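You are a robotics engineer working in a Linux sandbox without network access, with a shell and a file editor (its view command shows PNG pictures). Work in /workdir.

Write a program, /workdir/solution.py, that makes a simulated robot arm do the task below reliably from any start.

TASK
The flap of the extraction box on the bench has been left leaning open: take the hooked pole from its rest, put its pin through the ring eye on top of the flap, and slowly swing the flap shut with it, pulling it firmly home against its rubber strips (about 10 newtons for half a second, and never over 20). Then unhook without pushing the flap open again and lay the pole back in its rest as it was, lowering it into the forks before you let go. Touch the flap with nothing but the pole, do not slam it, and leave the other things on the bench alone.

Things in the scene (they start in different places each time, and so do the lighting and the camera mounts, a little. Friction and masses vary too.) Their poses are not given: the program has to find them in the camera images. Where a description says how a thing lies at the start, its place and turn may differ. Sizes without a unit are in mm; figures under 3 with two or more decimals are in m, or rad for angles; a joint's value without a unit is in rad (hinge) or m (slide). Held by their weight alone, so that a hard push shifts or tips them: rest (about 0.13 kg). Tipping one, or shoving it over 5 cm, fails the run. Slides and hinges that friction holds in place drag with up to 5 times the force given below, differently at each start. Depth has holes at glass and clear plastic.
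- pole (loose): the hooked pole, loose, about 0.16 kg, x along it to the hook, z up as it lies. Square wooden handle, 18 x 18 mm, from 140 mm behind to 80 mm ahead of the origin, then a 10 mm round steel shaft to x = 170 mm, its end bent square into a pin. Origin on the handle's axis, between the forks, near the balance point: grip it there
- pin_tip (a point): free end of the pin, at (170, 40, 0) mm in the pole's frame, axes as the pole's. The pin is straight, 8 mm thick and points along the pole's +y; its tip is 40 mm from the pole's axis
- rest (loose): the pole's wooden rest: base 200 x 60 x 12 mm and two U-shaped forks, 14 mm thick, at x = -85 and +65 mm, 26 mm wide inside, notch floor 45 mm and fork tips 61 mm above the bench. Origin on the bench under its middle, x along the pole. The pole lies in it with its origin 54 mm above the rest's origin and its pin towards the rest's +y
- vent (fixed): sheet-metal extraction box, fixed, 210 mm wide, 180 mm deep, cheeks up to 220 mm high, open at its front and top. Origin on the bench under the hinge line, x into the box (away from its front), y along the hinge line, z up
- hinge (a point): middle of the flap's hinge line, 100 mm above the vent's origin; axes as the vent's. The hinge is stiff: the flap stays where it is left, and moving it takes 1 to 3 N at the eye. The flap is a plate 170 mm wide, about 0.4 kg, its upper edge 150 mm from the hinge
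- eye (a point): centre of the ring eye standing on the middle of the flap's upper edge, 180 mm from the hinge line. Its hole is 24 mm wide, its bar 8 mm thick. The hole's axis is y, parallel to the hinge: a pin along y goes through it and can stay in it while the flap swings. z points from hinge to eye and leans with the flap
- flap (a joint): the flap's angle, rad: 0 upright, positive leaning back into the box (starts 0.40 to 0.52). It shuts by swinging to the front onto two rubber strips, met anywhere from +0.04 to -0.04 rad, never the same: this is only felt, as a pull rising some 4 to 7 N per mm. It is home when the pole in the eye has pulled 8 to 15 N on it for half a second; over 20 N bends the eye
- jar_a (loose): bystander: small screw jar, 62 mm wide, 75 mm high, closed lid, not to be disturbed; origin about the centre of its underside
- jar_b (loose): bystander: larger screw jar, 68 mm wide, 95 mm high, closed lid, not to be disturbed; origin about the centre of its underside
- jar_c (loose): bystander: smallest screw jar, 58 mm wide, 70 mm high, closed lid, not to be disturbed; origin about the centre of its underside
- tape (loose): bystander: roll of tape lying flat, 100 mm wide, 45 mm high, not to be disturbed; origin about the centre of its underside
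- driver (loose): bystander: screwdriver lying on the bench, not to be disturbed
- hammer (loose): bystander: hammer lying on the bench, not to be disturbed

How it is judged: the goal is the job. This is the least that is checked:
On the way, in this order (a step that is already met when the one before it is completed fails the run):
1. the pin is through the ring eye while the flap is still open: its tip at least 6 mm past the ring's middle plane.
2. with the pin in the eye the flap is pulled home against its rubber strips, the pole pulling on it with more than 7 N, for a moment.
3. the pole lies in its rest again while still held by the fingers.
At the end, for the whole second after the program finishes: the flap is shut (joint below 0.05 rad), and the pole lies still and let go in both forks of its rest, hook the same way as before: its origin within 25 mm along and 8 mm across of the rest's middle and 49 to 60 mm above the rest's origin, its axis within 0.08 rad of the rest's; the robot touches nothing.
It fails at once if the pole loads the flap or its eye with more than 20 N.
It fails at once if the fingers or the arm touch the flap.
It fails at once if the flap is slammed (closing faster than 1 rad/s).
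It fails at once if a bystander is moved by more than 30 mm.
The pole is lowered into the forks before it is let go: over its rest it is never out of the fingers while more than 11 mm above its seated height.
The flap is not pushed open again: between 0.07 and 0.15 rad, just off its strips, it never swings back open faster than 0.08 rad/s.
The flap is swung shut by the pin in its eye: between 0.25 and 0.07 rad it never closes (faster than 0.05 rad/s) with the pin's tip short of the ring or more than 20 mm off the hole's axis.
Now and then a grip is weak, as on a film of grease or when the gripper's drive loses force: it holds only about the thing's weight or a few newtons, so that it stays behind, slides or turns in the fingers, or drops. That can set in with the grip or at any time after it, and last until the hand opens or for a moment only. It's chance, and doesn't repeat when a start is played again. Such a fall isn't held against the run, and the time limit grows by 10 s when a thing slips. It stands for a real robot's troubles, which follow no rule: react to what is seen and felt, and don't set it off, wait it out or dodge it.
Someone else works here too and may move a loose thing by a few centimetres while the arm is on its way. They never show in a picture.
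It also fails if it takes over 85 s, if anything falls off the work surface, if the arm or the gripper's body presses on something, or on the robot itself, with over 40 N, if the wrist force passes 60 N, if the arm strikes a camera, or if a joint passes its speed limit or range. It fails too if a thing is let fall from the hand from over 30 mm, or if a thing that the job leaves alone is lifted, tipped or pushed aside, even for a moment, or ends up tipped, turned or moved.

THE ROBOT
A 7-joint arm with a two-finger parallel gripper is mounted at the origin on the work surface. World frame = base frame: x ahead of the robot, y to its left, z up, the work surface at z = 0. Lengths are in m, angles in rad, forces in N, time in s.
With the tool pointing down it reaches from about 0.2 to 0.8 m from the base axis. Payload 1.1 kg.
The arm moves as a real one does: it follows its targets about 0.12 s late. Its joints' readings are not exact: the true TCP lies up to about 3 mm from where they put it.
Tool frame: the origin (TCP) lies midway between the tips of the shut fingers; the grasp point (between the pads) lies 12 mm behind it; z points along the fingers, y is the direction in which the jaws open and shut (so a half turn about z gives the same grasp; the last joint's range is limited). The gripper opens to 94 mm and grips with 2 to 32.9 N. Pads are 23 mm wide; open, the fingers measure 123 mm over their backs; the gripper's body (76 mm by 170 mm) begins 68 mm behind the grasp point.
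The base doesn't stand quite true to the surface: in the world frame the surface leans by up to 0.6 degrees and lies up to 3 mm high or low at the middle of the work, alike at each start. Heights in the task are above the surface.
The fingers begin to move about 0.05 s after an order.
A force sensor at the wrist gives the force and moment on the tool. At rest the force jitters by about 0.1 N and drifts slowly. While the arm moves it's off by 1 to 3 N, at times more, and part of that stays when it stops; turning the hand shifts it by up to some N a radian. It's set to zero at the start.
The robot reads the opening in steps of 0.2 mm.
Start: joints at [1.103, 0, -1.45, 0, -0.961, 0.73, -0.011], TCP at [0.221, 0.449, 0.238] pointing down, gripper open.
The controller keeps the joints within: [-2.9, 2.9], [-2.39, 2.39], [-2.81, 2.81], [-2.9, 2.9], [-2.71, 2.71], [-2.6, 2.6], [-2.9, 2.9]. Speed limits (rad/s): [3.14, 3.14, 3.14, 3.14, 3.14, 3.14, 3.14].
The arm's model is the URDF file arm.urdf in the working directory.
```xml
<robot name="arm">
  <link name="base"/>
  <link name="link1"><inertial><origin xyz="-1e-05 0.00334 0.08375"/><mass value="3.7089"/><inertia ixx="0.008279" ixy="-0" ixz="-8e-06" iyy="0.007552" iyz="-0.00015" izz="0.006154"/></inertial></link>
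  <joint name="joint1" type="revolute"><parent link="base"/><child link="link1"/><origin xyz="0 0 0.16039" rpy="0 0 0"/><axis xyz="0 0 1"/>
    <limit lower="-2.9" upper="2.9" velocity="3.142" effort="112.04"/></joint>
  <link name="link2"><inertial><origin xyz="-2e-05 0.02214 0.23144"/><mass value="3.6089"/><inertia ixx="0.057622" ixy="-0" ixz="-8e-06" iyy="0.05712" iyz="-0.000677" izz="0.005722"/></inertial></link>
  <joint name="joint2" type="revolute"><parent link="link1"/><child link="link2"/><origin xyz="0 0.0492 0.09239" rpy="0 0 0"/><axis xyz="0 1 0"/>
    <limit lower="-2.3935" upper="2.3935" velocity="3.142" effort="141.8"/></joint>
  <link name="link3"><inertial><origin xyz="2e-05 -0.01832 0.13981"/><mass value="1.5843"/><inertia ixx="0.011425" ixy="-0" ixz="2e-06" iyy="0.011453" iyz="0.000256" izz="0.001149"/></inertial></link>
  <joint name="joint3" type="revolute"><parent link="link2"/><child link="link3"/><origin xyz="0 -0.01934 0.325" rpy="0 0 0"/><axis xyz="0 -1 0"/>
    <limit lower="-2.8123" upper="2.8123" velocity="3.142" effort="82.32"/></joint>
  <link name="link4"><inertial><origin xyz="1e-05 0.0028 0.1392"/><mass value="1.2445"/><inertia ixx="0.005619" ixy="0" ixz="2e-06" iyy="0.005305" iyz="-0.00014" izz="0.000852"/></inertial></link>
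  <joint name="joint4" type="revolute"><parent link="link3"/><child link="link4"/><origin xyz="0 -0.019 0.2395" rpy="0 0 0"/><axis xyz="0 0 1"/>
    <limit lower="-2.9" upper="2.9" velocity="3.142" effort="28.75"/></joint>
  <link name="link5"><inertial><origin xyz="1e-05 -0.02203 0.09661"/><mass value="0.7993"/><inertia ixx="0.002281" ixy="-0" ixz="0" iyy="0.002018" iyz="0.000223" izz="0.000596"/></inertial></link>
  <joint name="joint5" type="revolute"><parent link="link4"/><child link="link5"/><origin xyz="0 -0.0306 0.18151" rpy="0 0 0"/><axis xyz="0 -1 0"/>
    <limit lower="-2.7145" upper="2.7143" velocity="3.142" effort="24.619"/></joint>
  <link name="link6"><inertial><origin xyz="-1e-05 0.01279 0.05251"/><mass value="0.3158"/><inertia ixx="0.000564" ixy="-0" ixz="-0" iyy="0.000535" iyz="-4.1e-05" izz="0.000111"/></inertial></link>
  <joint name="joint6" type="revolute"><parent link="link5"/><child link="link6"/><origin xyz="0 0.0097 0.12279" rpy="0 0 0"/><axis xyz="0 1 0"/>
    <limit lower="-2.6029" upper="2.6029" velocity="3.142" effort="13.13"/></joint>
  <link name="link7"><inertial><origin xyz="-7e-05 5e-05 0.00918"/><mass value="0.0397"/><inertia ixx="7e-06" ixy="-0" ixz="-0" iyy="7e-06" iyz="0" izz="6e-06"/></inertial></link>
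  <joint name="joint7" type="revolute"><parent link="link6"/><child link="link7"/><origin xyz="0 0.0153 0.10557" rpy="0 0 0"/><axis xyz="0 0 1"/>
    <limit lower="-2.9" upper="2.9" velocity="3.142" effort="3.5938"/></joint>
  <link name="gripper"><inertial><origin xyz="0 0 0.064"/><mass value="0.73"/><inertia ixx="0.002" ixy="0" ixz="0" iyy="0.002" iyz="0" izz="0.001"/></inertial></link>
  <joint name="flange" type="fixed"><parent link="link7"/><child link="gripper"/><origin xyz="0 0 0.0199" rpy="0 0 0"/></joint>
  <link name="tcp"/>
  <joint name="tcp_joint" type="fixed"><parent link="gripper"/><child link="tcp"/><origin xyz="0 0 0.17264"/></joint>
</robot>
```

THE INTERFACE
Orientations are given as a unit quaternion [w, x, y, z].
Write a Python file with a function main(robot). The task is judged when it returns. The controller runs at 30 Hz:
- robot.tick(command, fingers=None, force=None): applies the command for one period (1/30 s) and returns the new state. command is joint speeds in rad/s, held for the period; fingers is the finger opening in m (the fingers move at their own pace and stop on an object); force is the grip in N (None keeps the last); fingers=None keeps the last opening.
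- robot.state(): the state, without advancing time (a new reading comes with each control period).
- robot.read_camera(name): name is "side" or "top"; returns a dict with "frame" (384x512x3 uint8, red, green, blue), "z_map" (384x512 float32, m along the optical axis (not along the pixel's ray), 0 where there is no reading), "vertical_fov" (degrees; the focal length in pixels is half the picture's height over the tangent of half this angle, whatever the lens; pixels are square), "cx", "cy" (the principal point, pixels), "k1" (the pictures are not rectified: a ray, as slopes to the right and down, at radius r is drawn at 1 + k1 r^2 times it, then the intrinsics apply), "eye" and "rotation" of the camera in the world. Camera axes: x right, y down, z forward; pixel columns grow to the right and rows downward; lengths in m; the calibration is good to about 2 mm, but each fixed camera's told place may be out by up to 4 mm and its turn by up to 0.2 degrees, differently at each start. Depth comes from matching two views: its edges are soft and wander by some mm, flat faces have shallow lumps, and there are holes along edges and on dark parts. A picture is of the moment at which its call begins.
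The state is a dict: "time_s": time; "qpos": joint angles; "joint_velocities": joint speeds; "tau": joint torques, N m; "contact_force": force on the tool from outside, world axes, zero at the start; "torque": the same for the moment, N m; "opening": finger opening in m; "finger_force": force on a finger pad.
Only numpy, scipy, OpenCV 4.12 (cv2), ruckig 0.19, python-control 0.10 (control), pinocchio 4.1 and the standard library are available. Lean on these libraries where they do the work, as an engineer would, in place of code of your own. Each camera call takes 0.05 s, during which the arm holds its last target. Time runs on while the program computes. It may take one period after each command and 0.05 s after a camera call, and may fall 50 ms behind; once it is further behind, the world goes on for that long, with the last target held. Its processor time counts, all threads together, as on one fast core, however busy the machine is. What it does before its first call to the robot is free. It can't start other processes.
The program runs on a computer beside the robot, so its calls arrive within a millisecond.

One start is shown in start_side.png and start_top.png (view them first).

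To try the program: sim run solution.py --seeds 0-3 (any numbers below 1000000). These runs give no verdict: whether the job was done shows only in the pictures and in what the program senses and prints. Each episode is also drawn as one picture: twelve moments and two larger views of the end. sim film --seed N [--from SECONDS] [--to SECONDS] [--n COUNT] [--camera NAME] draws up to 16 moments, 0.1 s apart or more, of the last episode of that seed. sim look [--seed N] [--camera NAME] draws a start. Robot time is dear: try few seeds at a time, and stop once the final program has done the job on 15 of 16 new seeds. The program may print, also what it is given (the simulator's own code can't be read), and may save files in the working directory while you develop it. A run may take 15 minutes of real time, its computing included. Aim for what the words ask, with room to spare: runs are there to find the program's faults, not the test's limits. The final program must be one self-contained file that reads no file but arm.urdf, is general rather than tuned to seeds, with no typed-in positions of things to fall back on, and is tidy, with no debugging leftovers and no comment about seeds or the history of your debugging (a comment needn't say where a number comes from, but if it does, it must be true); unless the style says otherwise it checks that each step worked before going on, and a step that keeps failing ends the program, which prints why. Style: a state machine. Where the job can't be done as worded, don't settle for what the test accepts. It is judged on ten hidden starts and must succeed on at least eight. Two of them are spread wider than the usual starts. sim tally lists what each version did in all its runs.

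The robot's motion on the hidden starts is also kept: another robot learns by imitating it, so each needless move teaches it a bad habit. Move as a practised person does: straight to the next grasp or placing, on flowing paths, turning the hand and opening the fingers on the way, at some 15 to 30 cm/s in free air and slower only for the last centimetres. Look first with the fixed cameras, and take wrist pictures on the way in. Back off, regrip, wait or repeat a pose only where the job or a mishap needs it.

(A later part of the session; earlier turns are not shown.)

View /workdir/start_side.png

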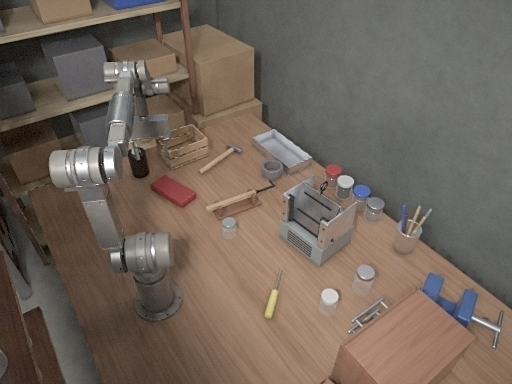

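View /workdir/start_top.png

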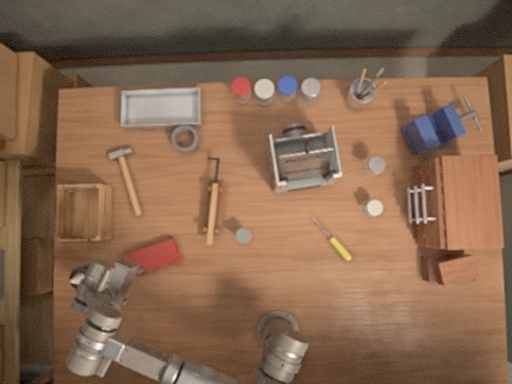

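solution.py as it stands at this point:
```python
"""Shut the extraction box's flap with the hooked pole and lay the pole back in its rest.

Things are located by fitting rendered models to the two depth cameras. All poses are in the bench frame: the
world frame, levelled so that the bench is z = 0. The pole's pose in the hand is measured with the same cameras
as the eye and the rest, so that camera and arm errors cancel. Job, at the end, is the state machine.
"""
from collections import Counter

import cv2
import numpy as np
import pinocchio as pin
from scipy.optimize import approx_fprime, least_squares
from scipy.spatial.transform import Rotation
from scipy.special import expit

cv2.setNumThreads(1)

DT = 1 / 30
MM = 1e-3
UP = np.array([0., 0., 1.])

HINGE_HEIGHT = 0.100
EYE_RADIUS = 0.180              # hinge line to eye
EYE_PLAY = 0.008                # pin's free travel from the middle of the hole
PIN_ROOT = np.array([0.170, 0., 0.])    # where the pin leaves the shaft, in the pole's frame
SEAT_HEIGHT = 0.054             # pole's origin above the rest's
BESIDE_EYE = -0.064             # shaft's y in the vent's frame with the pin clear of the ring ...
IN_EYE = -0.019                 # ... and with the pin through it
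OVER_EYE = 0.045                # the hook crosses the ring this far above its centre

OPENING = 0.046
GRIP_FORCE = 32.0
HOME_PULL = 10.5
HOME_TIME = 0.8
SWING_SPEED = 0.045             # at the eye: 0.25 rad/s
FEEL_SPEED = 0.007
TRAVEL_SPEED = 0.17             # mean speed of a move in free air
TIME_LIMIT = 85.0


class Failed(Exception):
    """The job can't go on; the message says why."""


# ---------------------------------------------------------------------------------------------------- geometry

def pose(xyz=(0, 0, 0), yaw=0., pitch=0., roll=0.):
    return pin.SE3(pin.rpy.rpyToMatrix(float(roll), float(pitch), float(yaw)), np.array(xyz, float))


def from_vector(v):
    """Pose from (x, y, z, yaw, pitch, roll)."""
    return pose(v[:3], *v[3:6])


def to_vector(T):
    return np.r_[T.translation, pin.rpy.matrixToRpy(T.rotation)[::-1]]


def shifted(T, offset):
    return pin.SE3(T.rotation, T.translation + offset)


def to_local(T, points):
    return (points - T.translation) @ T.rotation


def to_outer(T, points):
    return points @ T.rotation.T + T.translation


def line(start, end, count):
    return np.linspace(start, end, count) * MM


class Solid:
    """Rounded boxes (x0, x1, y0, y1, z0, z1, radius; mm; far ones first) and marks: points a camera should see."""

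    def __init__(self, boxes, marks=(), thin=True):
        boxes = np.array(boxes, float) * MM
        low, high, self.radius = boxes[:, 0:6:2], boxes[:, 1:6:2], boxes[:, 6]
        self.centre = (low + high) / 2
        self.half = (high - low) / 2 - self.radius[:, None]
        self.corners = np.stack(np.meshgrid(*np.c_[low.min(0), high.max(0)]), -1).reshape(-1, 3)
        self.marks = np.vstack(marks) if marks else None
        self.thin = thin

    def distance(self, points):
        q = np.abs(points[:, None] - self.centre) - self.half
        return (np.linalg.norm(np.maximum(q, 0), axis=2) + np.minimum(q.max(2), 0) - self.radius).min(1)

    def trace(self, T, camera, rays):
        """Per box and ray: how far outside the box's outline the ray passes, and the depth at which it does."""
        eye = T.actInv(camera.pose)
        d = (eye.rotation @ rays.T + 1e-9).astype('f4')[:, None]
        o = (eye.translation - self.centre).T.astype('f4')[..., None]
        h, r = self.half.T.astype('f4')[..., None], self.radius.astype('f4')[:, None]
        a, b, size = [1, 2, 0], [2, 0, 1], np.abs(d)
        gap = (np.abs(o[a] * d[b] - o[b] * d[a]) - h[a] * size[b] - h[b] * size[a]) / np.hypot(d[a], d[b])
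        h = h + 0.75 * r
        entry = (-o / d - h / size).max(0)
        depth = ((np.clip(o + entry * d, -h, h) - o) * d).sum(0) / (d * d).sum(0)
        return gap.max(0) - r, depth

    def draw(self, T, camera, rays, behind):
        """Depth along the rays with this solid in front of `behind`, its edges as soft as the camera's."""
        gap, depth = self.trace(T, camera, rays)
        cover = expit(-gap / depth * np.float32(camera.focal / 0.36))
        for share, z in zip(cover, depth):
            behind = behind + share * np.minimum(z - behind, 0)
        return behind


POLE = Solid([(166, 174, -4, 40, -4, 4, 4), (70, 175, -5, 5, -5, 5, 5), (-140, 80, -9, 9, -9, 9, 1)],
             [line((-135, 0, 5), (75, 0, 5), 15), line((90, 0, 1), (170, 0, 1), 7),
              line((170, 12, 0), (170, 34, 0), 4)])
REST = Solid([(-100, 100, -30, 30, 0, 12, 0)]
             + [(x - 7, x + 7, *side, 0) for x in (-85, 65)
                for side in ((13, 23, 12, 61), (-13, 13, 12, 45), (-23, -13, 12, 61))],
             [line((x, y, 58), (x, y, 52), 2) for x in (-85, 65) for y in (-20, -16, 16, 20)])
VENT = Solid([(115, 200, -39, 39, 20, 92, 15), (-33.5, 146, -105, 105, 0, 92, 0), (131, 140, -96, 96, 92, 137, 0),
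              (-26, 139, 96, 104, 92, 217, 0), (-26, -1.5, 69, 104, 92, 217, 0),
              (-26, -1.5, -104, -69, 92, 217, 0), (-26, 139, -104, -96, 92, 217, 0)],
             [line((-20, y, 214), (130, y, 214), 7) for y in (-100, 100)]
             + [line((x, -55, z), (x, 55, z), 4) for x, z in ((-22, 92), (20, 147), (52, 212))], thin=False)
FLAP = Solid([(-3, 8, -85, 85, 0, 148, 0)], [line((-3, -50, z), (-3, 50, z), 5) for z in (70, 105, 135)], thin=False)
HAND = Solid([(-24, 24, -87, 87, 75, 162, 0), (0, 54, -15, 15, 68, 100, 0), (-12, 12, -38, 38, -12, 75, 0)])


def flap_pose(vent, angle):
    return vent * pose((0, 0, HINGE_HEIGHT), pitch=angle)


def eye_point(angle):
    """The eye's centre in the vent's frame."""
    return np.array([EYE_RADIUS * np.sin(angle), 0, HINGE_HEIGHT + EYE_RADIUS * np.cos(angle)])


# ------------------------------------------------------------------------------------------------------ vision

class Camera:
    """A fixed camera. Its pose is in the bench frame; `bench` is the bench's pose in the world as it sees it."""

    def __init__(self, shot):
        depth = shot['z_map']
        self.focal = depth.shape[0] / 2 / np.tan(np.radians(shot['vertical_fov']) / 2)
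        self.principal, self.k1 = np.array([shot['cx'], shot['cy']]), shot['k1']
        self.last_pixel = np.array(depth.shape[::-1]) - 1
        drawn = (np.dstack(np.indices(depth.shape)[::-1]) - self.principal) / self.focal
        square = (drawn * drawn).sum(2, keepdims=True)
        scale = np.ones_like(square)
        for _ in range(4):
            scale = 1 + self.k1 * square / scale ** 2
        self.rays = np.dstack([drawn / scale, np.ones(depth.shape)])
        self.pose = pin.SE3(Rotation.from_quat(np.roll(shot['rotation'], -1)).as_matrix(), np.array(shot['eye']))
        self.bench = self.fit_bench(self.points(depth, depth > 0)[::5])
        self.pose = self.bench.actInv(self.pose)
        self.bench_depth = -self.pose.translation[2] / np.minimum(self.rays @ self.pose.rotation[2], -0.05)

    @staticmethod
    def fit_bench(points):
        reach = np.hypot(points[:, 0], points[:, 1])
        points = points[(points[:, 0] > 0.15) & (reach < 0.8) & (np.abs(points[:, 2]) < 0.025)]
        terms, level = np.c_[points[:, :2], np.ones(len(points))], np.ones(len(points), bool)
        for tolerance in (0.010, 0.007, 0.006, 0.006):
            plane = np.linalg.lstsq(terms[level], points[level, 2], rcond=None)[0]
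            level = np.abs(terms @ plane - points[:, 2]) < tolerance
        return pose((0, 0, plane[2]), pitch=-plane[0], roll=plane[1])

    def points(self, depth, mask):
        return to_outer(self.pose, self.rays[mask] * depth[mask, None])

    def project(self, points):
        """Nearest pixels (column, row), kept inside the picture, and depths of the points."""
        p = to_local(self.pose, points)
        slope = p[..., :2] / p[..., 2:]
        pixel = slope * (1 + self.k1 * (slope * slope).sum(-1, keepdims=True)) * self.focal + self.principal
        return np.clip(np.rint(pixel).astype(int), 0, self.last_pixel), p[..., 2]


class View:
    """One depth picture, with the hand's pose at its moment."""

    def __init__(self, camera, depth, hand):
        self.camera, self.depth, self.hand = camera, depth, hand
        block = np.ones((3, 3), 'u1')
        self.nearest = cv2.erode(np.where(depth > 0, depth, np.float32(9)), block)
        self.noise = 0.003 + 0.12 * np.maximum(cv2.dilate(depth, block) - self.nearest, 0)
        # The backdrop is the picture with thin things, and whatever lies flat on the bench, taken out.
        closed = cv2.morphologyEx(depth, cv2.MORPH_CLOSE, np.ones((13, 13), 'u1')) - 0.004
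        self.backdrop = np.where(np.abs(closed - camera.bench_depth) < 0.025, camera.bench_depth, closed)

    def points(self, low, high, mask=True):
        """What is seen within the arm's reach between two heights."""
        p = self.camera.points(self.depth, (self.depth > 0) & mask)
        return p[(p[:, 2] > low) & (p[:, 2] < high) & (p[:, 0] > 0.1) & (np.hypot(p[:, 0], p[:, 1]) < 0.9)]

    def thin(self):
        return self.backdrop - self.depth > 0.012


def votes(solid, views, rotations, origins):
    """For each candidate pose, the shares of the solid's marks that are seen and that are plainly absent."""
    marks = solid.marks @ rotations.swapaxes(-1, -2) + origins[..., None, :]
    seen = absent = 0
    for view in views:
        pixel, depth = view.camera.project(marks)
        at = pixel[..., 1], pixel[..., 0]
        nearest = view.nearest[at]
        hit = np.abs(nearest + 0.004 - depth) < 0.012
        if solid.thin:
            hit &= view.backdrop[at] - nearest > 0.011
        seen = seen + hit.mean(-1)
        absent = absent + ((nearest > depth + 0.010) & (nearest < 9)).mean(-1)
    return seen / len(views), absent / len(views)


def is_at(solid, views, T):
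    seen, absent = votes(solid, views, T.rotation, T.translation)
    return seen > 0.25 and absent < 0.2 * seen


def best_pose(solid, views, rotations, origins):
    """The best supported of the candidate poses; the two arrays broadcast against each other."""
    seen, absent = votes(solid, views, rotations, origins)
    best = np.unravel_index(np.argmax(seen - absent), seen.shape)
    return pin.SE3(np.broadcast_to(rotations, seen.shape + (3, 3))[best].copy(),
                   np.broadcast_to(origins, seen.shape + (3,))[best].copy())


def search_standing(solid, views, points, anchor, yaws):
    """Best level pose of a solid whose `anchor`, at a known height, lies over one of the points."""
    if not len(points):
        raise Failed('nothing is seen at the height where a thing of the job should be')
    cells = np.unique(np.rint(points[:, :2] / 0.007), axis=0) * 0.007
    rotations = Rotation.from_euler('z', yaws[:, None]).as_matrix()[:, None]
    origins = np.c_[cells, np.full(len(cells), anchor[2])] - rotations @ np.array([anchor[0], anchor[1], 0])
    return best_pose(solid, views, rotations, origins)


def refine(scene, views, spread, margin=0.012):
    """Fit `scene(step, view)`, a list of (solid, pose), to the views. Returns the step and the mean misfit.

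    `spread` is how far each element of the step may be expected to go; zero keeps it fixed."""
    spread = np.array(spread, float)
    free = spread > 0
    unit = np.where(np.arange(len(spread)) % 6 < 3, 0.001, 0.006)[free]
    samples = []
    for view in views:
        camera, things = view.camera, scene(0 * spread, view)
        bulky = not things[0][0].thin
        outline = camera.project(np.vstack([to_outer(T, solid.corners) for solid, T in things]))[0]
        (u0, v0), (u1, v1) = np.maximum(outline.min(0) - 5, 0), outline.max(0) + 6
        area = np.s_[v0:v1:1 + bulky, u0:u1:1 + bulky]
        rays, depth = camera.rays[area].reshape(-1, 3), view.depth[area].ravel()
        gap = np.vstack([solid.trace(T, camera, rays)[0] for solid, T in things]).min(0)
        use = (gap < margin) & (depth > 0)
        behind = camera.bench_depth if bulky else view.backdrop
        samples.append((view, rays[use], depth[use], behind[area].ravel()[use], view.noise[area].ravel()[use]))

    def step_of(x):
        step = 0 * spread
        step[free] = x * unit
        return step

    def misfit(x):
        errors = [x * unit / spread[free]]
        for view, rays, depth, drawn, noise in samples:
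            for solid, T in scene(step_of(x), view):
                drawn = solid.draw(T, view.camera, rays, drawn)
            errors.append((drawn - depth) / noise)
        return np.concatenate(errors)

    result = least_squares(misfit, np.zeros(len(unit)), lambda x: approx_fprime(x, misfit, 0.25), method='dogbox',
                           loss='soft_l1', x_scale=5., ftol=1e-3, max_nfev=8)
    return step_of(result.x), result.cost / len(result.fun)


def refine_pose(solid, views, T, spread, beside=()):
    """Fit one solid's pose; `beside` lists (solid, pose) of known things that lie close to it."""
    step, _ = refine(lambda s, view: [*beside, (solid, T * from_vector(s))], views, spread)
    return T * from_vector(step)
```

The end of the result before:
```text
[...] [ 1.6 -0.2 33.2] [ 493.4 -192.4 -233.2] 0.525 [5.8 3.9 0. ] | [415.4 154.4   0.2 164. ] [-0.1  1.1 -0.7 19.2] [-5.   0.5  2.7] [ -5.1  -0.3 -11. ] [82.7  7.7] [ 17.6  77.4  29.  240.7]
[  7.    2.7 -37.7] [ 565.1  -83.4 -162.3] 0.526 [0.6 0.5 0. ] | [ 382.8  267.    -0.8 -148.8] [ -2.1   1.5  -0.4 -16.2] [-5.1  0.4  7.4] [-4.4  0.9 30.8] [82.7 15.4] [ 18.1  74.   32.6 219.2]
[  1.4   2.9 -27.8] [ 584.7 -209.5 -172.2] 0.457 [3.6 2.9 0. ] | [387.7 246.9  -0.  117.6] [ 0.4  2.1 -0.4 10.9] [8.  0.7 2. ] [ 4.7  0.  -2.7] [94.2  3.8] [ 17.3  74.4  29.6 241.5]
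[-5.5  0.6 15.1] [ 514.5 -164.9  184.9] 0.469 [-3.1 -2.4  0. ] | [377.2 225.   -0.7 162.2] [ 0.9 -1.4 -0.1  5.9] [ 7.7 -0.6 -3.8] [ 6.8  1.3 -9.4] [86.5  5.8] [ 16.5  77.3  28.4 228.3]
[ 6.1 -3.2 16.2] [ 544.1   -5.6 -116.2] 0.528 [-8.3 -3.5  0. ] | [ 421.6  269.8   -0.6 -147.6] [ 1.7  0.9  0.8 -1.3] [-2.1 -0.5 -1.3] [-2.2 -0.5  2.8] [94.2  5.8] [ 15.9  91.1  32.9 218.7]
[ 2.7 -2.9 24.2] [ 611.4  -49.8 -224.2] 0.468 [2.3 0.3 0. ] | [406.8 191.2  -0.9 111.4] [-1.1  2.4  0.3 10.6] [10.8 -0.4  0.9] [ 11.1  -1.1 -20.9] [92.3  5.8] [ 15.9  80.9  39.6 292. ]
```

```bash
cd /workdir; python3 - <<'E'
s=open('solution.py').read()
s=s[:s.index('def best_pose')]
s+='''def best_pose(solid, views, rotations, origins, expected=None):
    """The best supported of the candidate poses (the arrays broadcast); near-ties go to the one nearest `expected`."""
    seen, absent = votes(solid, views, rotations, origins)
    score = seen - absent
    if expected is not None:
        score -= np.linalg.norm(origins - expected.translation, axis=-1)
        score -= 0.1 * np.linalg.norm(rotations[..., 0] - expected.rotation[:, 0], axis=-1)
    best = np.unravel_index(np.argmax(score), score.shape)
    return pin.SE3(np.broadcast_to(rotations, score.shape + (3, 3))[best].copy(),
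                   np.broadcast_to(origins, score.shape + (3,))[best].copy())


def search_standing(solid, views, points, anchor, yaws, expected=None):
    """Best level pose of a solid whose point `anchor` lies over one of the points, at the anchor's height."""
    cells = np.unique(np.rint(points[:, :2] / 0.007), axis=0) * 0.007
    if not len(cells):
        raise Failed('nothing is seen where a thing of the job should be')
    rotations = Rotation.from_euler('z', yaws[:, None]).as_matrix()[:, None]
    origins = np.c_[cells, np.full(len(cells), anchor[2])] - rotations @ np.array([anchor[0], anchor[1], 0])
    return best_pose(solid, views, rotations, origins, expected)


def search_near(solid, views, T):
    """Best level pose of a solid that may have been shifted some centimetres from T."""
    x, y, z, yaw = to_vector(T)[:4]
    grid = np.arange(-12, 13) * 0.006
    points = np.stack(np.meshgrid(x + grid, y + grid), -1).reshape(-1, 2)
    return search_standing(solid, views, points, (0, 0, z), yaw + np.arange(-5, 6) * 0.06, T)


def refine(scene, views, spread, beside=()):
    """Fit `scene(step)`, a list of (solid, pose), to the views. Returns the step and the mean misfit.

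    `spread` is how far each element of the step, laid out like pose vectors, may be expected to go; zero keeps
    it fixed. `beside` lists known things that lie close by."""
    spread = np.array(spread, float)
    free = spread > 0
    unit = np.where(np.arange(len(spread)) % 6 < 3, 0.001, 0.006)[free]
    things = scene(0 * spread)
    bulky = not things[0][0].thin
    samples = []
    for view in views:
        camera = view.camera
        outline = camera.project(np.vstack([to_outer(T, solid.corners) for solid, T in things]))[0]
        (u0, v0), (u1, v1) = np.maximum(outline.min(0) - 5, 0), outline.max(0) + 6
        area = np.s_[v0:v1:1 + bulky, u0:u1:1 + bulky]
        rays, depth = camera.rays[area].reshape(-1, 3), view.depth[area].ravel()
        gap = np.vstack([solid.trace(T, camera, rays)[0] for solid, T in things]).min(0)
        use = (gap < 0.012) & (depth > 0)
        behind = (camera.bench_depth if bulky else view.backdrop)[area].ravel()[use]
        for solid, T in beside:
            behind = solid.draw(T, camera, rays[use], behind)
        samples.append((camera, rays[use], depth[use], behind, view.noise[area].ravel()[use]))

    def step_of(x):
        step = 0 * spread
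        step[free] = x * unit
        return step

    def misfit(x):
        errors, things = [x * unit / spread[free]], scene(step_of(x))
        for camera, rays, depth, drawn, noise in samples:
            for solid, T in things:
                drawn = solid.draw(T, camera, rays, drawn)
            errors.append((drawn - depth) / noise)
        return np.concatenate(errors)

    result = least_squares(misfit, np.zeros(len(unit)), lambda x: approx_fprime(x, misfit, 0.25), method='dogbox',
                           loss='soft_l1', x_scale=5., ftol=1e-3, max_nfev=8)
    return step_of(result.x), result.cost / len(result.fun)


def refine_pose(solid, views, T, spread, beside=()):
    return T * from_vector(refine(lambda step: [(solid, T * from_vector(step))], views, spread, beside)[0])


def fit_vent(view, vent, angle):
    """The vent's pose and the flap's angle as one camera sees them."""
    def scene(step):
        T = vent * from_vector(step)
        return [(FLAP, flap_pose(T, angle + step[10])), (VENT, T)]

    for _ in range(2):
        step = refine(scene, [view], [0.02, 0.02, 0, 0.1, 0, 0, 0, 0, 0, 0, 0.1])[0]
        vent, angle = vent * from_vector(step), angle + step[10]
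    return vent, angle


def flap_angle(views, vent):
    angles = np.arange(-0.08, 0.7, 0.02)
    turns = Rotation.from_euler('y', angles[:, None]).as_matrix()
    seen, absent = votes(FLAP, views, vent.rotation @ turns, flap_pose(vent, 0).translation)
    flap = flap_pose(vent, angles[np.argmax(seen - absent)])
    return to_vector(vent.actInv(refine_pose(FLAP, views, flap, [0, 0, 0, 0, 0.1, 0], [(VENT, vent)])))[4]


def search_fallen_pole(views, before):
    """The pole wherever and however it lies, among the thin things that are new since the views `before`."""
    points = np.vstack([view.points(0.008, 0.3, view.thin() & (old.depth - view.depth > 0.010))
                        for view, old in zip(views, before)])
    points = points[HAND.distance(to_local(views[0].hand, points)) > 0.02]
    if len(points) < 20:
        return None
    a, b = points[np.random.default_rng(0).integers(len(points), size=(2, 6000))]
    length = np.linalg.norm(b - a, axis=1)
    use = np.flatnonzero((length > 0.08) & (length < 0.3))[:400]
    if not len(use):
        return None
    axis = (b - a)[use] / length[use, None]
    rotations = Rotation.from_euler('ZY', np.c_[np.arctan2(axis[:, 1], axis[:, 0]), -np.arcsin(axis[:, 2])])
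    origins = a[use] - 0.007 * UP + axis * np.arange(-0.08, 0.141, 0.008)[:, None, None]
    pole = best_pose(POLE, views, rotations.as_matrix(), origins)
    spread = [0.02, 0.01, 0.01, 0.1, 0.1, 0]
    pole = refine_pose(POLE, views, pole, spread)
    rolled = [refine_pose(POLE, views, pole * pose(roll=roll), spread) for roll in np.array([0, 1, 2, -1]) * np.pi / 2]
    pole = max(rolled, key=lambda T: np.subtract(*votes(POLE, views, T.rotation, T.translation)))
    return pole if is_at(POLE, views, pole) else None


# --------------------------------------------------------------------------------------------------------- arm

class Arm:
    """Moves the hand frame: origin between the pads, x ahead, y along the jaws, z up the fingers.

    The target is a pose vector in the bench frame. Minimum-jerk strokes may overlap; their sum is a flowing path."""
    TCP = pose((0, 0, -0.012), pitch=np.pi)

    def __init__(self, robot, model, bench):
        self.robot, self.model, self.bench = robot, model, bench
        self.data, self.tcp = model.createData(), model.getFrameId('tcp')
        self.state = robot.state()
        self.q = np.array(self.state['qpos'])
        self.target = to_vector(self.hand())
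        self.strokes, self.velocity = [], np.zeros(3)
        self.fingers = None
        self.forces = [np.array(self.state['contact_force'])]
        self.zero = self.drift = self.forces[0]

    def tcp_pose(self, q):
        pin.framesForwardKinematics(self.model, self.data, q)
        return self.data.oMf[self.tcp]

    def hand(self):
        """The hand's measured pose."""
        return self.bench.actInv(self.tcp_pose(np.array(self.state['qpos']))) * self.TCP.inverse()

    def tare(self):
        self.zero = np.mean(self.forces[-5:], axis=0)

    def force(self):
        """Force on the hand since the last tare."""
        return np.mean(self.forces[-2:], axis=0) - self.zero

    def jolt(self):
        """Size of the force that has come up in the last half second, free of the sensor's slow offsets."""
        return np.linalg.norm(np.mean(self.forces[-2:], axis=0) - self.drift)

    def holds(self):
        return 0.014 < self.state['opening'] < 0.028

    @staticmethod
    def progress(time, duration):
        u = min(max(time / duration, 0), 1)
        return u ** 3 * (10 - 15 * u + 6 * u * u)

    def goal(self):
        return self.target + sum(step * (1 - self.progress(time, duration)) for step, duration, time in self.strokes)

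    def move(self, hand, duration, delay=0., axes=slice(None)):
        """Add the stroke that makes the motion end at `hand` in the given elements of the pose vector."""
        step = np.zeros(6)
        step[axes] = (to_vector(hand) - self.goal())[axes]
        self.strokes.append((step, duration, -delay))

    def nudge(self, offset, duration, delay=0.):
        self.strokes.append((np.r_[offset, 0, 0, 0], duration, -delay))

    def remaining(self):
        return max((duration - time for _, duration, time in self.strokes), default=0.)

    def halt(self):
        """Drop all motion and stay where the hand is now."""
        self.strokes, self.velocity = [], np.zeros(3)
        self.move(self.hand(), 3 * DT, axes=slice(3))

    def tick(self, velocity=(0, 0, 0)):
        """One control period: advance the strokes and ease into `velocity` on top of them."""
        for step, duration, time in self.strokes:
            self.target = self.target + step * (self.progress(time + DT, duration) - self.progress(time, duration))
        self.strokes = [(step, duration, time + DT) for step, duration, time in self.strokes if time + DT < duration]
        self.velocity += 0.5 * (np.array(velocity) - self.velocity)
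        self.target[:3] += self.velocity * DT
        wanted, q = self.bench * from_vector(self.target) * self.TCP, self.q
        for _ in range(3):
            jacobian = pin.computeFrameJacobian(self.model, self.data, q, self.tcp)
            error = pin.log6(self.tcp_pose(q).actInv(wanted)).vector
            q = q + jacobian.T @ np.linalg.solve(jacobian @ jacobian.T + 1e-4 * np.eye(6), error)
            q = np.clip(q, self.model.lowerPositionLimit + 0.05, self.model.upperPositionLimit - 0.05)
        if np.linalg.norm(error[:3]) > 0.02:
            raise Failed('the hand is wanted at a place out of reach')
        speed = (q - self.q) / DT
        speed /= max(1, np.abs(speed).max() / 2.2)
        self.state = self.robot.tick(speed, self.fingers, GRIP_FORCE)
        self.q = self.q + speed * DT
        self.forces = self.forces[-9:] + [np.array(self.state['contact_force'])]
        self.drift = self.drift + (self.forces[-1] - self.drift) * DT / 0.5

    def run(self, leave=0., stop=lambda: False):
        """Follow the strokes until `leave` seconds of them remain. False, and halted, if `stop` came true."""
        while self.remaining() > leave:
            self.tick()
            if stop():
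                self.halt()
                return False
        return True

    def wait(self, seconds):
        for _ in range(round(seconds / DT)):
            self.tick()


def travel_time(start, end):
    step = to_vector(end) - to_vector(start)
    return max(0.35 + np.linalg.norm(step[:3]) / (1.25 * TRAVEL_SPEED), np.abs(step[3:]).max() / 0.8)


# --------------------------------------------------------------------------------------------------------- job

class Job:
    """The state machine. Each state is a method that does one step, checks it and returns the next state."""
    MOST_VISITS = 6

    def __init__(self, robot):
        self.robot, self.model = robot, pin.buildModelFromUrdf('arm.urdf')
        self.cameras, self.arm, self.first_views = {}, None, None
        self.vent = self.rest = self.pole = None    # poses as last seen
        self.angle = None                           # of the flap
        self.grip = None                            # the pole's pose in the hand
        self.first_grip = None                      # the same when the fingers closed
        self.slips = 0                              # of the present grip
        self.drag = 0.                              # pull that moves the flap
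        self.pressed = False                        # the flap has been pulled home

    def run(self):
        state, visits = self.survey, Counter()
        while state:
            visits[state] += 1
            if visits[state] > self.MOST_VISITS:
                raise Failed(f'the step "{state.__name__}" keeps failing')
            state = state()

    # ---- seeing

    def look(self, names=('top', 'side'), frames=1):
        views = []
        for name in names:
            shots = [self.robot.read_camera(name) for _ in range(frames)]
            if name not in self.cameras:
                self.cameras[name] = Camera(shots[0])
            count = np.maximum(sum(shot['z_map'] > 0 for shot in shots), 1)
            depth = (sum(shot['z_map'] for shot in shots) / count).astype('f4')
            views.append(View(self.cameras[name], depth, self.arm and self.arm.hand()))
        return views

    def see_rest(self, views, pole=None):
        beside = [(POLE, pole)] if pole is not None else []
        rest = self.rest if is_at(REST, views, self.rest) else search_near(REST, views, self.rest)
        self.rest = refine_pose(REST, views, rest, [0.01, 0.01, 0, 0.03, 0, 0], beside)
        return is_at(REST, views, self.rest)

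    def see_pole(self, views):
        """Find the lying pole at or near its last place. If it lies in the rest, the rest has moved with it."""
        pole = search_near(POLE, views, self.pole)
        moved = np.linalg.norm(pole.translation - self.pole.translation) > 0.008 or not is_at(POLE, views, self.pole)
        pole = pole if moved else self.pole
        rest = pole * self.pole.actInv(self.rest) if self.seated(self.pole) else self.rest
        pole = refine_pose(POLE, views, pole, [0.01, 0.01, 0.002, 0.03, 0, 0], [(REST, rest)])
        if not is_at(POLE, views, pole):
            return False
        self.pole, self.rest = pole, rest
        return True

    def see_grip(self, views):
        """Measure the pole's pose in the hand, however it has slid or turned between the pads."""
        if not self.arm.holds():
            return False
        hand = views[0].hand
        pole = hand * self.grip
        pads = hand.translation + hand.rotation[:, 1] * self.grip.translation[1]
        pitches = np.arange(-20, 21) * 0.05
        rotations = (pole.rotation @ Rotation.from_euler('y', pitches[:, None]).as_matrix())[:, None]
        x, _, z = to_local(pole, pads)
        held_at = np.c_[x + np.arange(-20, 13) * 0.006, np.zeros(33), np.full(33, z)]
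        pole = best_pose(POLE, views, rotations, pads - (rotations @ held_at[..., None])[..., 0], pole)
        pole = refine_pose(POLE, views, pole, [0.01, 0.005, 0.005, 0.005, 0.05, 0])
        if not is_at(POLE, views, pole):
            return False
        self.grip = hand.actInv(pole)
        return True

    def seated(self, pole):
        x, y, z, yaw, pitch, roll = to_vector(self.rest.actInv(pole))
        return abs(x) < 0.02 and abs(y) < 0.008 and abs(z - SEAT_HEIGHT) < 0.006 and max(
            abs(yaw), abs(pitch), abs(roll)) < 0.08

    def grip_is_good(self):
        x, _, z, _, pitch, _ = to_vector(self.first_grip.actInv(self.grip))
        return abs(x) < 0.035 and abs(z) < 0.014 and abs(pitch) < 0.15 and self.slips < 2

    def pin_point(self, hand):
        """The pin's root in the vent's frame."""
        return to_local(self.vent, to_outer(hand * self.grip, PIN_ROOT))

    # ---- planning

    def grasp_pose(self):
        """Hand on the pole's origin, leaning back so that the cameras see the hook and the hand clears the box."""
        if self.pole.translation[2] < 0.03:
            return shifted(pose(self.pole.translation * [1, 1, 0], to_vector(self.pole)[3]), 0.015 * UP)
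        points = self.first_views[0].points(0.075, 0.3)
        points = points[np.linalg.norm(points - self.pole.translation, axis=1) < 0.25][::2]

        def clearance(hand):
            return min(HAND.distance(to_local(shifted(hand, rise * UP), points)).min(initial=0.015)
                       for rise in (0, 0.05, 0.1))

        return max((self.pole * pose(pitch=-lean) for lean in (0.3, 0.45, 0.15, 0.6)), key=clearance)

    def hand_at_eye(self, across):
        """The hand's pose with the pole level, its pin on the hole's axis and its shaft at y = `across`."""
        return self.vent * pose(eye_point(self.angle) - PIN_ROOT + [0, across, 0]) * self.grip.inverse()

    def hand_at_rest(self, height):
        """The hand's pose with the pole `height` above its seat; level, unless the hand would lean too far."""
        hand = to_vector(self.rest * pose((0, 0, SEAT_HEIGHT + height)) * self.grip.inverse())
        hand[4] = np.clip(hand[4], -0.75, 0.3)
        return from_vector(hand)

    def disturbed(self):
        return self.arm.jolt() > 7 or not self.arm.holds()

    # ---- states

    def survey(self):
        top, side = views = self.first_views = self.look(frames=2)
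        benches = [to_vector(view.camera.bench) for view in views]
        self.arm = Arm(self.robot, self.model, from_vector(np.mean(benches, axis=0)))
        yaws = np.arange(-1, 1.01, 0.05)
        vent = search_standing(VENT, [top], top.points(0.205, 0.22, ~top.thin()), (0.052, 0, 0), yaws[::2])
        fits = [fit_vent(view, vent, 0.46) for view in views]
        eyes = [to_outer(T, eye_point(angle)) for T, angle in fits]
        offset = (eyes[1] - eyes[0]) * [0.5, 0.5, 0]
        if np.linalg.norm(offset) > 0.012 or not is_at(VENT, [top], fits[0][0]):
            raise Failed('the extraction box is not found')
        # Both cameras are moved halfway, so that they agree on where the eye is.
        top.camera.pose, side.camera.pose = shifted(top.camera.pose, offset), shifted(side.camera.pose, -offset)
        self.vent, self.angle = shifted(fits[0][0], offset), fits[0][1]

        pole = search_standing(POLE, [top], top.points(0.055, 0.07, top.thin()), (0, 0, SEAT_HEIGHT), yaws)
        self.rest = pole * pose((0, 0, -SEAT_HEIGHT))
        self.pole = refine_pose(POLE, views, pole, [0.02, 0.01, 0, 0.05, 0, 0], [(REST, self.rest)])
        self.rest = self.pole * pose((0, 0, -SEAT_HEIGHT))
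        if not is_at(POLE, views, self.pole) or not self.see_rest(views, self.pole):
            raise Failed('the pole is not found in its rest')
        return self.reach

    def reach(self):
        """Bring the open hand round the handle, looking again on the way down in case the pole was moved."""
        arm, grasp = self.arm, self.grasp_pose()
        arm.fingers = OPENING
        duration = travel_time(arm.hand(), grasp)
        arm.move(grasp, duration, axes=[0, 1, 3, 4, 5])
        arm.move(shifted(grasp, 0.045 * UP), 0.85 * duration, delay=0.3 * duration)
        if not arm.run(0.4, lambda: arm.jolt() > 7) or not self.see_pole(self.look()):
            return self.find_pole
        grasp = self.grasp_pose()
        error = np.linalg.norm((to_vector(grasp) - arm.goal())[:2])
        arm.move(grasp, 0.45 + 6 * error, axes=[0, 1, 3, 4, 5])
        arm.move(grasp, 0.8, delay=0.05 + 8 * error)
        if not arm.run(stop=lambda: arm.jolt() > 5) and arm.hand().translation[2] > grasp.translation[2] + 0.006:
            return self.find_pole
        return self.close

    def close(self):
        arm = self.arm
        arm.fingers = 0.
        for _ in range(30):
            arm.tick()
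            if arm.state['finger_force'] > 0.8 * GRIP_FORCE:
                break
        arm.wait(0.1)
        if not arm.holds():
            print('the fingers closed on nothing')
            return self.find_pole
        self.grip = self.first_grip = arm.hand().actInv(self.pole)
        self.slips = 0
        return self.lift

    def lift(self):
        """Start straight up, and see that the pole comes along."""
        arm, start = self.arm, self.arm.hand().translation[2]
        rise = eye_point(self.angle)[2] + OVER_EYE - self.pole.translation[2]
        arm.nudge(rise * UP, 0.4 + rise / TRAVEL_SPEED / 1.25)
        while arm.hand().translation[2] < start + 0.025:
            arm.tick()
        views = self.look(['top'])
        if arm.holds() and is_at(POLE, views, views[0].hand * self.grip):
            return self.bring_back if self.pressed else self.carry
        arm.halt()
        arm.wait(0.2)
        if not self.see_grip(self.look()):
            print('the pole stayed behind')
            return self.find_pole
        if not self.grip_is_good():
            print('the pole turned or slid in the fingers as it was lifted')
            return self.bring_back
        return self.lift

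    def carry(self):
        """Over the ring and down beside it."""
        arm, beside = self.arm, self.hand_at_eye(BESIDE_EYE)
        duration = travel_time(from_vector(arm.goal()), beside)
        delay = max(arm.remaining() - 0.85, 0)
        arm.move(beside, duration, delay, axes=[0, 1, 3, 4, 5])
        arm.move(beside, 0.7, delay + 0.72 * duration)
        if not arm.run(stop=self.disturbed):
            return self.take_stock
        return self.aim

    def aim(self):
        """Measure the pin against the ring and put it on the hole's axis."""
        arm = self.arm
        arm.wait(0.1)
        if not self.see_grip(self.look(frames=2)):
            print('the pole is no longer in the hand')
            return self.find_pole
        if not self.grip_is_good():
            print('the pole turned or slid in the fingers on the way')
            return self.bring_back
        before = self.pin_point(arm.hand())
        arm.tare()
        arm.move(self.hand_at_eye(BESIDE_EYE), 0.45)
        if np.linalg.norm(before - eye_point(self.angle) - [0, BESIDE_EYE, 0]) > 0.02:
            arm.run()
            return self.aim
        return self.hook

    def slide_pin(self, across):
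        """Move the pin along the hole's axis, giving way sideways to the ring. False if it is blocked."""
        arm, axes = self.arm, self.vent.rotation
        distance = across - self.pin_point(from_vector(arm.goal()))[1]
        arm.nudge(distance * axes[:, 1], 1.3, delay=max(arm.remaining() - 0.35, 0))
        while arm.remaining() > 0:
            force = arm.force() @ axes
            if np.linalg.norm(force) > 5 or not arm.holds():
                arm.halt()
                return False
            give = 0.003 * (force - np.clip(force, -1.5, 1.5)) * [1, 0, 1]
            arm.tick(axes @ give)
        return True

    def hook(self):
        if self.slide_pin(IN_EYE):
            return self.swing
        print('the pin met the ring')
        self.arm.nudge((BESIDE_EYE - self.pin_point(self.arm.hand())[1]) * self.vent.rotation[:, 1], 0.6)
        self.arm.run()
        self.angle = flap_angle(self.look(), self.vent)
        return self.aim

    def pull(self, speed):
        """One period of drawing the pin along the eye's arc, yielding vertically. Returns the pull and the eye's x."""
        arm, axes = self.arm, self.vent.rotation
        x = self.pin_point(from_vector(arm.target))[0] + EYE_PLAY
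        slope = x / np.sqrt(EYE_RADIUS ** 2 - x * x) if x < eye_point(self.angle)[0] else 0.
        arm.tick(axes @ [-speed, 0, speed * slope + 0.0015 * arm.force()[2]])
        return arm.force() @ axes[:, 0], self.pin_point(arm.hand())[0] + EYE_PLAY

    def slipped(self):
        """Look whether the pole has slid out through the fingers since it was last seen."""
        before = self.grip
        if not self.see_grip(self.look(['top'])):
            return True
        if np.linalg.norm(to_outer(self.grip, PIN_ROOT) - to_outer(before, PIN_ROOT)) > 0.008:
            return True
        self.grip = before
        return False

    def swing(self):
        """Swing the flap until just short of the strips. The pole is looked at once, and whenever the pull sags."""
        arm = self.arm
        eye = looked = self.pin_point(arm.hand())[0] + EYE_PLAY
        pulls, sound, speed = [0.], None, 0.
        while eye > 0.012:
            speed = min(speed + 0.1 * DT, SWING_SPEED, FEEL_SPEED + 2.5 * max(eye - 0.014, 0))
            pull, eye = self.pull(speed)
            pulls.append(pull)
            self.drag = np.median(pulls[-7:])
            if np.linalg.norm(arm.force()) > 16 or not arm.holds():
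                arm.halt()
                return self.check_pull
            if looked - eye > 0.022 if sound is None else looked - eye > 0.008 and self.drag < 0.75 * sound:
                if self.slipped():
                    arm.halt()
                    return self.check_pull
                looked, sound = eye, self.drag
        return self.press

    def press(self):
        """Feel for the strips and hold the flap against them."""
        wanted, held, most = np.clip(self.drag + 3, HOME_PULL, 14), 0., 0.
        for _ in range(round(12 / DT)):
            pull = self.arm.force() @ self.vent.rotation[:, 0]
            pull, eye = self.pull(np.clip(0.0014 * (wanted - pull), -FEEL_SPEED, FEEL_SPEED))
            held, most = held + DT if abs(pull - wanted) < 1.3 else 0., max(most, pull)
            if held > HOME_TIME:
                print(f'flap pulled home with {pull:.1f} N')
                self.pressed = True
                return self.unhook
            if eye < -0.016 or pull < most - 3 or not self.arm.holds():
                break
        self.arm.halt()
        return self.check_pull

    def check_pull(self):
        """The pull went wrong. Pull on if the pin is in the eye and the grip still serves, else start afresh."""
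        self.arm.wait(0.2)
        views = self.look(frames=2)
        if not self.see_grip(views):
            print('the pole is no longer in the hand')
            return self.find_pole
        self.slips += 1
        self.angle = flap_angle(views, self.vent)
        x, y, z = self.pin_point(self.arm.hand()) - eye_point(self.angle)
        print(f'the pull faltered with the flap at {self.angle:.2f} rad')
        return self.swing if np.hypot(x, z) < 0.014 and self.grip_is_good() else self.unhook

    def unhook(self):
        """Ease the pin back to the middle of the hole, draw it out sideways and see that the flap is shut."""
        arm = self.arm
        arm.halt()
        arm.nudge(EYE_PLAY * self.vent.rotation[:, 0], 0.6)
        arm.run(0.2)
        for _ in range(3):
            arm.wait(0.2)
            if self.slide_pin(BESIDE_EYE):
                break
            if not arm.holds():
                return self.find_pole
            force = arm.force() @ self.vent.rotation * [1, 0, 1]
            arm.nudge(self.vent.rotation @ np.clip(0.001 * force, -0.003, 0.003), 0.3)
        else:
            raise Failed('the pin does not come out of the eye')
        views = self.look()
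        self.angle = flap_angle(views, self.vent)
        if self.pressed and self.angle > 0.08:
            print('the flap is not shut')
            self.pressed = False
        if not self.see_grip(views):
            print('the pole is no longer in the hand')
            return self.find_pole
        return self.aim if not self.pressed and self.grip_is_good() else self.bring_back

    def take_stock(self):
        """After a knock or a loss on the way: see what the hand holds."""
        self.arm.nudge(0.02 * UP, 0.4)
        self.arm.run()
        if not self.see_grip(self.look()):
            print('the pole was dropped')
            return self.find_pole
        print('the pole knocked against something')
        return self.bring_back

    def bring_back(self):
        """Up over the ring and the box, then down to just above the forks."""
        arm, above = self.arm, self.hand_at_rest(0.03)
        here = from_vector(arm.goal())
        if np.linalg.norm((here.translation - above.translation)[:2]) < 0.04:
            arm.move(above, travel_time(here, above))
        else:
            lowest = to_outer(here * self.grip, np.array([PIN_ROOT, [0, 0, 0]]))[:, 2].min()
            rise = max(eye_point(self.angle)[2] + OVER_EYE - lowest, 0)
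            arm.nudge(rise * UP, 0.45 + 3 * rise)
            level = pose(np.r_[above.translation[:2], here.translation[2]], to_vector(above)[3], to_vector(here)[4])
            duration, delay = travel_time(here, level), max(arm.remaining() - 0.45, 0)
            arm.move(level, duration, delay, axes=[0, 1, 3])
            arm.move(above, travel_time(shifted(level, rise * UP), above), delay + 0.6 * duration)
        if not arm.run(stop=self.disturbed):
            return self.take_stock
        return self.lay

    def lay(self):
        """Line the pole up with the forks as both are seen now, and lower it until it bears on them."""
        arm = self.arm
        arm.wait(0.1)
        views = self.look()
        if not self.see_grip(views):
            print('the pole is no longer in the hand')
            return self.find_pole
        if not self.see_rest(views, views[0].hand * self.grip):
            raise Failed('the rest is not found')
        arm.tare()
        above, seat = self.hand_at_rest(0.03), self.hand_at_rest(0)
        error = to_vector(above) - arm.goal()
        if np.linalg.norm(error[:3]) > 0.015 or abs(error[4]) > 0.08:
            return self.bring_back
        arm.move(seat, 0.4, axes=[0, 1, 3, 4, 5])
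        arm.run(0.2)
        height = 0.03
        while arm.force()[2] < 3 and height > -0.006:
            arm.tick(-min(0.008 + 2 * max(height - 0.002, 0), 0.035) * UP)
            height = arm.hand().translation[2] - seat.translation[2]
        arm.halt()
        arm.wait(0.15)
        if abs(height) < 0.005 or self.see_grip(self.look()) and self.seated(arm.hand() * self.grip):
            return self.release
        print('the pole did not go into the forks')
        return self.bring_back

    def release(self):
        """Let go and rise; if the job isn't done, take hold afresh."""
        arm = self.arm
        self.pole = self.rest * pose((0, 0, SEAT_HEIGHT))
        arm.fingers = OPENING
        arm.wait(0.25)
        if self.pressed:
            arm.nudge(0.08 * UP, 0.8)
            arm.run()
        views = self.look()
        if not self.see_pole(views) or not self.see_rest(views, self.pole) or not self.seated(self.pole):
            print('the pole does not lie properly in its rest')
            return self.find_pole
        if self.pressed:
            print('done: the flap is shut and the pole is back in its rest')
            return None
        grasp = self.grasp_pose()
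        arm.move(grasp, travel_time(arm.hand(), grasp))
        return self.close if arm.run(stop=lambda: arm.jolt() > 5) else self.find_pole

    def find_pole(self):
        """Open the hand, raise it and look for the pole; if it is hidden, draw the arm aside and look again."""
        arm = self.arm
        arm.halt()
        arm.fingers = OPENING
        arm.wait(0.2)
        arm.nudge(max(0.14 - arm.goal()[2], 0) * UP, 0.7)
        arm.run()
        views = self.look(frames=2)
        if not self.see_pole(views):
            pole = search_fallen_pole(views, self.first_views)
            if pole is None:
                raise Failed('the pole is not found')
            self.pole = pole
        self.angle = flap_angle(views, self.vent)
        return self.reach


def main(robot):
    try:
        Job(robot).run()
    except Failed as reason:
        print(f'stopped: {reason}')
'''
open('solution.py','w').write(s)
E
cat > dev/mk.py <<'E'
"""build an instrumented copy: logs states, ticks, views; optional injected low grip force"""
import sys
inj=sys.argv[1] if len(sys.argv)>1 else 'None'
open('/workdir/dev/run.py','w').write(open('/workdir/solution.py').read()+'''
INJ=%s
import pickle,time,traceback
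np.set_printoptions(suppress=True,precision=1,linewidth=200)
def main(robot):
    log=[];shots=[];cur=['',0.];weak=[0,0.]
    class R:
        def state(s): return robot.state()
        def read_camera(s,n):
            c=robot.read_camera(n); shots.append((cur[0],n,c,job.arm and to_vector(job.arm.hand()))); return c
        def tick(s,v,f=None,g=None):
            if INJ and log:
                t=log[-1]['time_s']
                if weak[0]==0 and cur[0]==INJ[0] and t-cur[1]>=INJ[1]: weak[:]=1,t; print('   INJECT',round(t,2))
                if weak[0]==1 and ((f or 0)>.03 or t-weak[1]>INJ[3]): weak[0]=2
                if weak[0]==1:
                    g=max(INJ[2],2)
                    if INJ[2]==0: f=.03
            st=robot.tick(v,f,g); a=job.arm
            log.append(dict(st,x=a.target.copy(),qc=a.q.copy(),h=to_vector(a.hand()),tag=cur[0],zero=a.zero.copy())); return st
    job=Job(R())
    def wrap(name):
        fn=getattr(job,name)
        def w():
            cur[:]=name,(log[-1]['time_s'] if log else 0.); r=fn(); x=''
            if name=='survey': x=f'vent {to_vector(job.vent)[[0,1,3]]*1e3} {job.angle:.3f} pole {to_vector(job.pole)[:4]*1e3} in rest {to_vector(job.rest.actInv(job.pole))[:4]*1e3}'
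            if name in('reach','find_pole'): x=f'pole {to_vector(job.pole)*1e3}'
            if name in('aim','unhook','lay','check_pull','take_stock'): x=f'dgrip {to_vector(job.first_grip.actInv(job.grip))[:5]*1e3} flap {job.angle:.3f} F {job.arm.force()}'
            if name=='lay': x+=f' in rest {to_vector(job.rest.actInv(job.arm.hand()*job.grip))[:4]*1e3}'
            if name in('hook','press','swing'):
                F=np.array([l['contact_force']-l['zero'] for l in log if l['time_s']>cur[1]] or [np.zeros(3)]); x=f'maxF {np.linalg.norm(F,axis=1).max():.1f} drag {job.drag:.1f} pin {job.pin_point(job.arm.hand())*1e3} F {job.arm.force()@job.vent.rotation}'
            if name=='release': x=f'rest {to_vector(job.rest)[[0,1,3]]*1e3} in rest {to_vector(job.rest.actInv(job.pole))[:4]*1e3}'
            if x or name in('bring_back',): print(f'{robot.state()["time_s"]:5.1f} {name} {x}')
            return r
        w.__name__=name; setattr(job,name,w)
    for n in 'survey reach close lift carry aim hook swing press check_pull unhook take_stock bring_back lay release find_pole clear_view turn_over'.split():
        if hasattr(job,n): wrap(n)
    try: job.run()
    except Failed as e: print('stopped:',e)
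    except Exception: print(traceback.format_exc())
    key='%%d_%%d'%%tuple(np.rint(shots[0][2]['eye'][:2]*1e4)); print('log',key,'min finger force %%.1f'%%min([l['finger_force'] for l in log if l['tag'] in('lift','carry','aim','hook','swing','press','unhook','bring_back','lay')] or [0]))
    pickle.dump(dict(log=log,shots=shots),open(f'data/r{key}.pkl','wb'))
'''%inj)
E
python3 dev/mk.py; sim run dev/run.py --seeds 0-2
```

```text
seed 0: ran (1.6 s, 0.1 s of it while the program computed)
  peaks (forces smoothed over 0.04 s; joint_speed as a share of its limit): {'wrist_N': 0.03, 'joint_speed': 0.0}
  printed:
    stopped: the extraction box is not found
    log 3742_461 min finger force 0.0
seed 1: ran (1.61 s, 0.11 s of it while the program computed)
  peaks (forces smoothed over 0.04 s; joint_speed as a share of its limit): {'wrist_N': 0.03, 'joint_speed': 0.0}
  printed:
    stopped: the extraction box is not found
    log 3760_661 min finger force 0.0
seed 2: ran (1.61 s, 0.11 s of it while the program computed)
  peaks (forces smoothed over 0.04 s; joint_speed as a share of its limit): {'wrist_N': 0.03, 'joint_speed': 0.0}
  printed:
    stopped: the extraction box is not found
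    log 3721_384 min finger force 0.0
3 run
```

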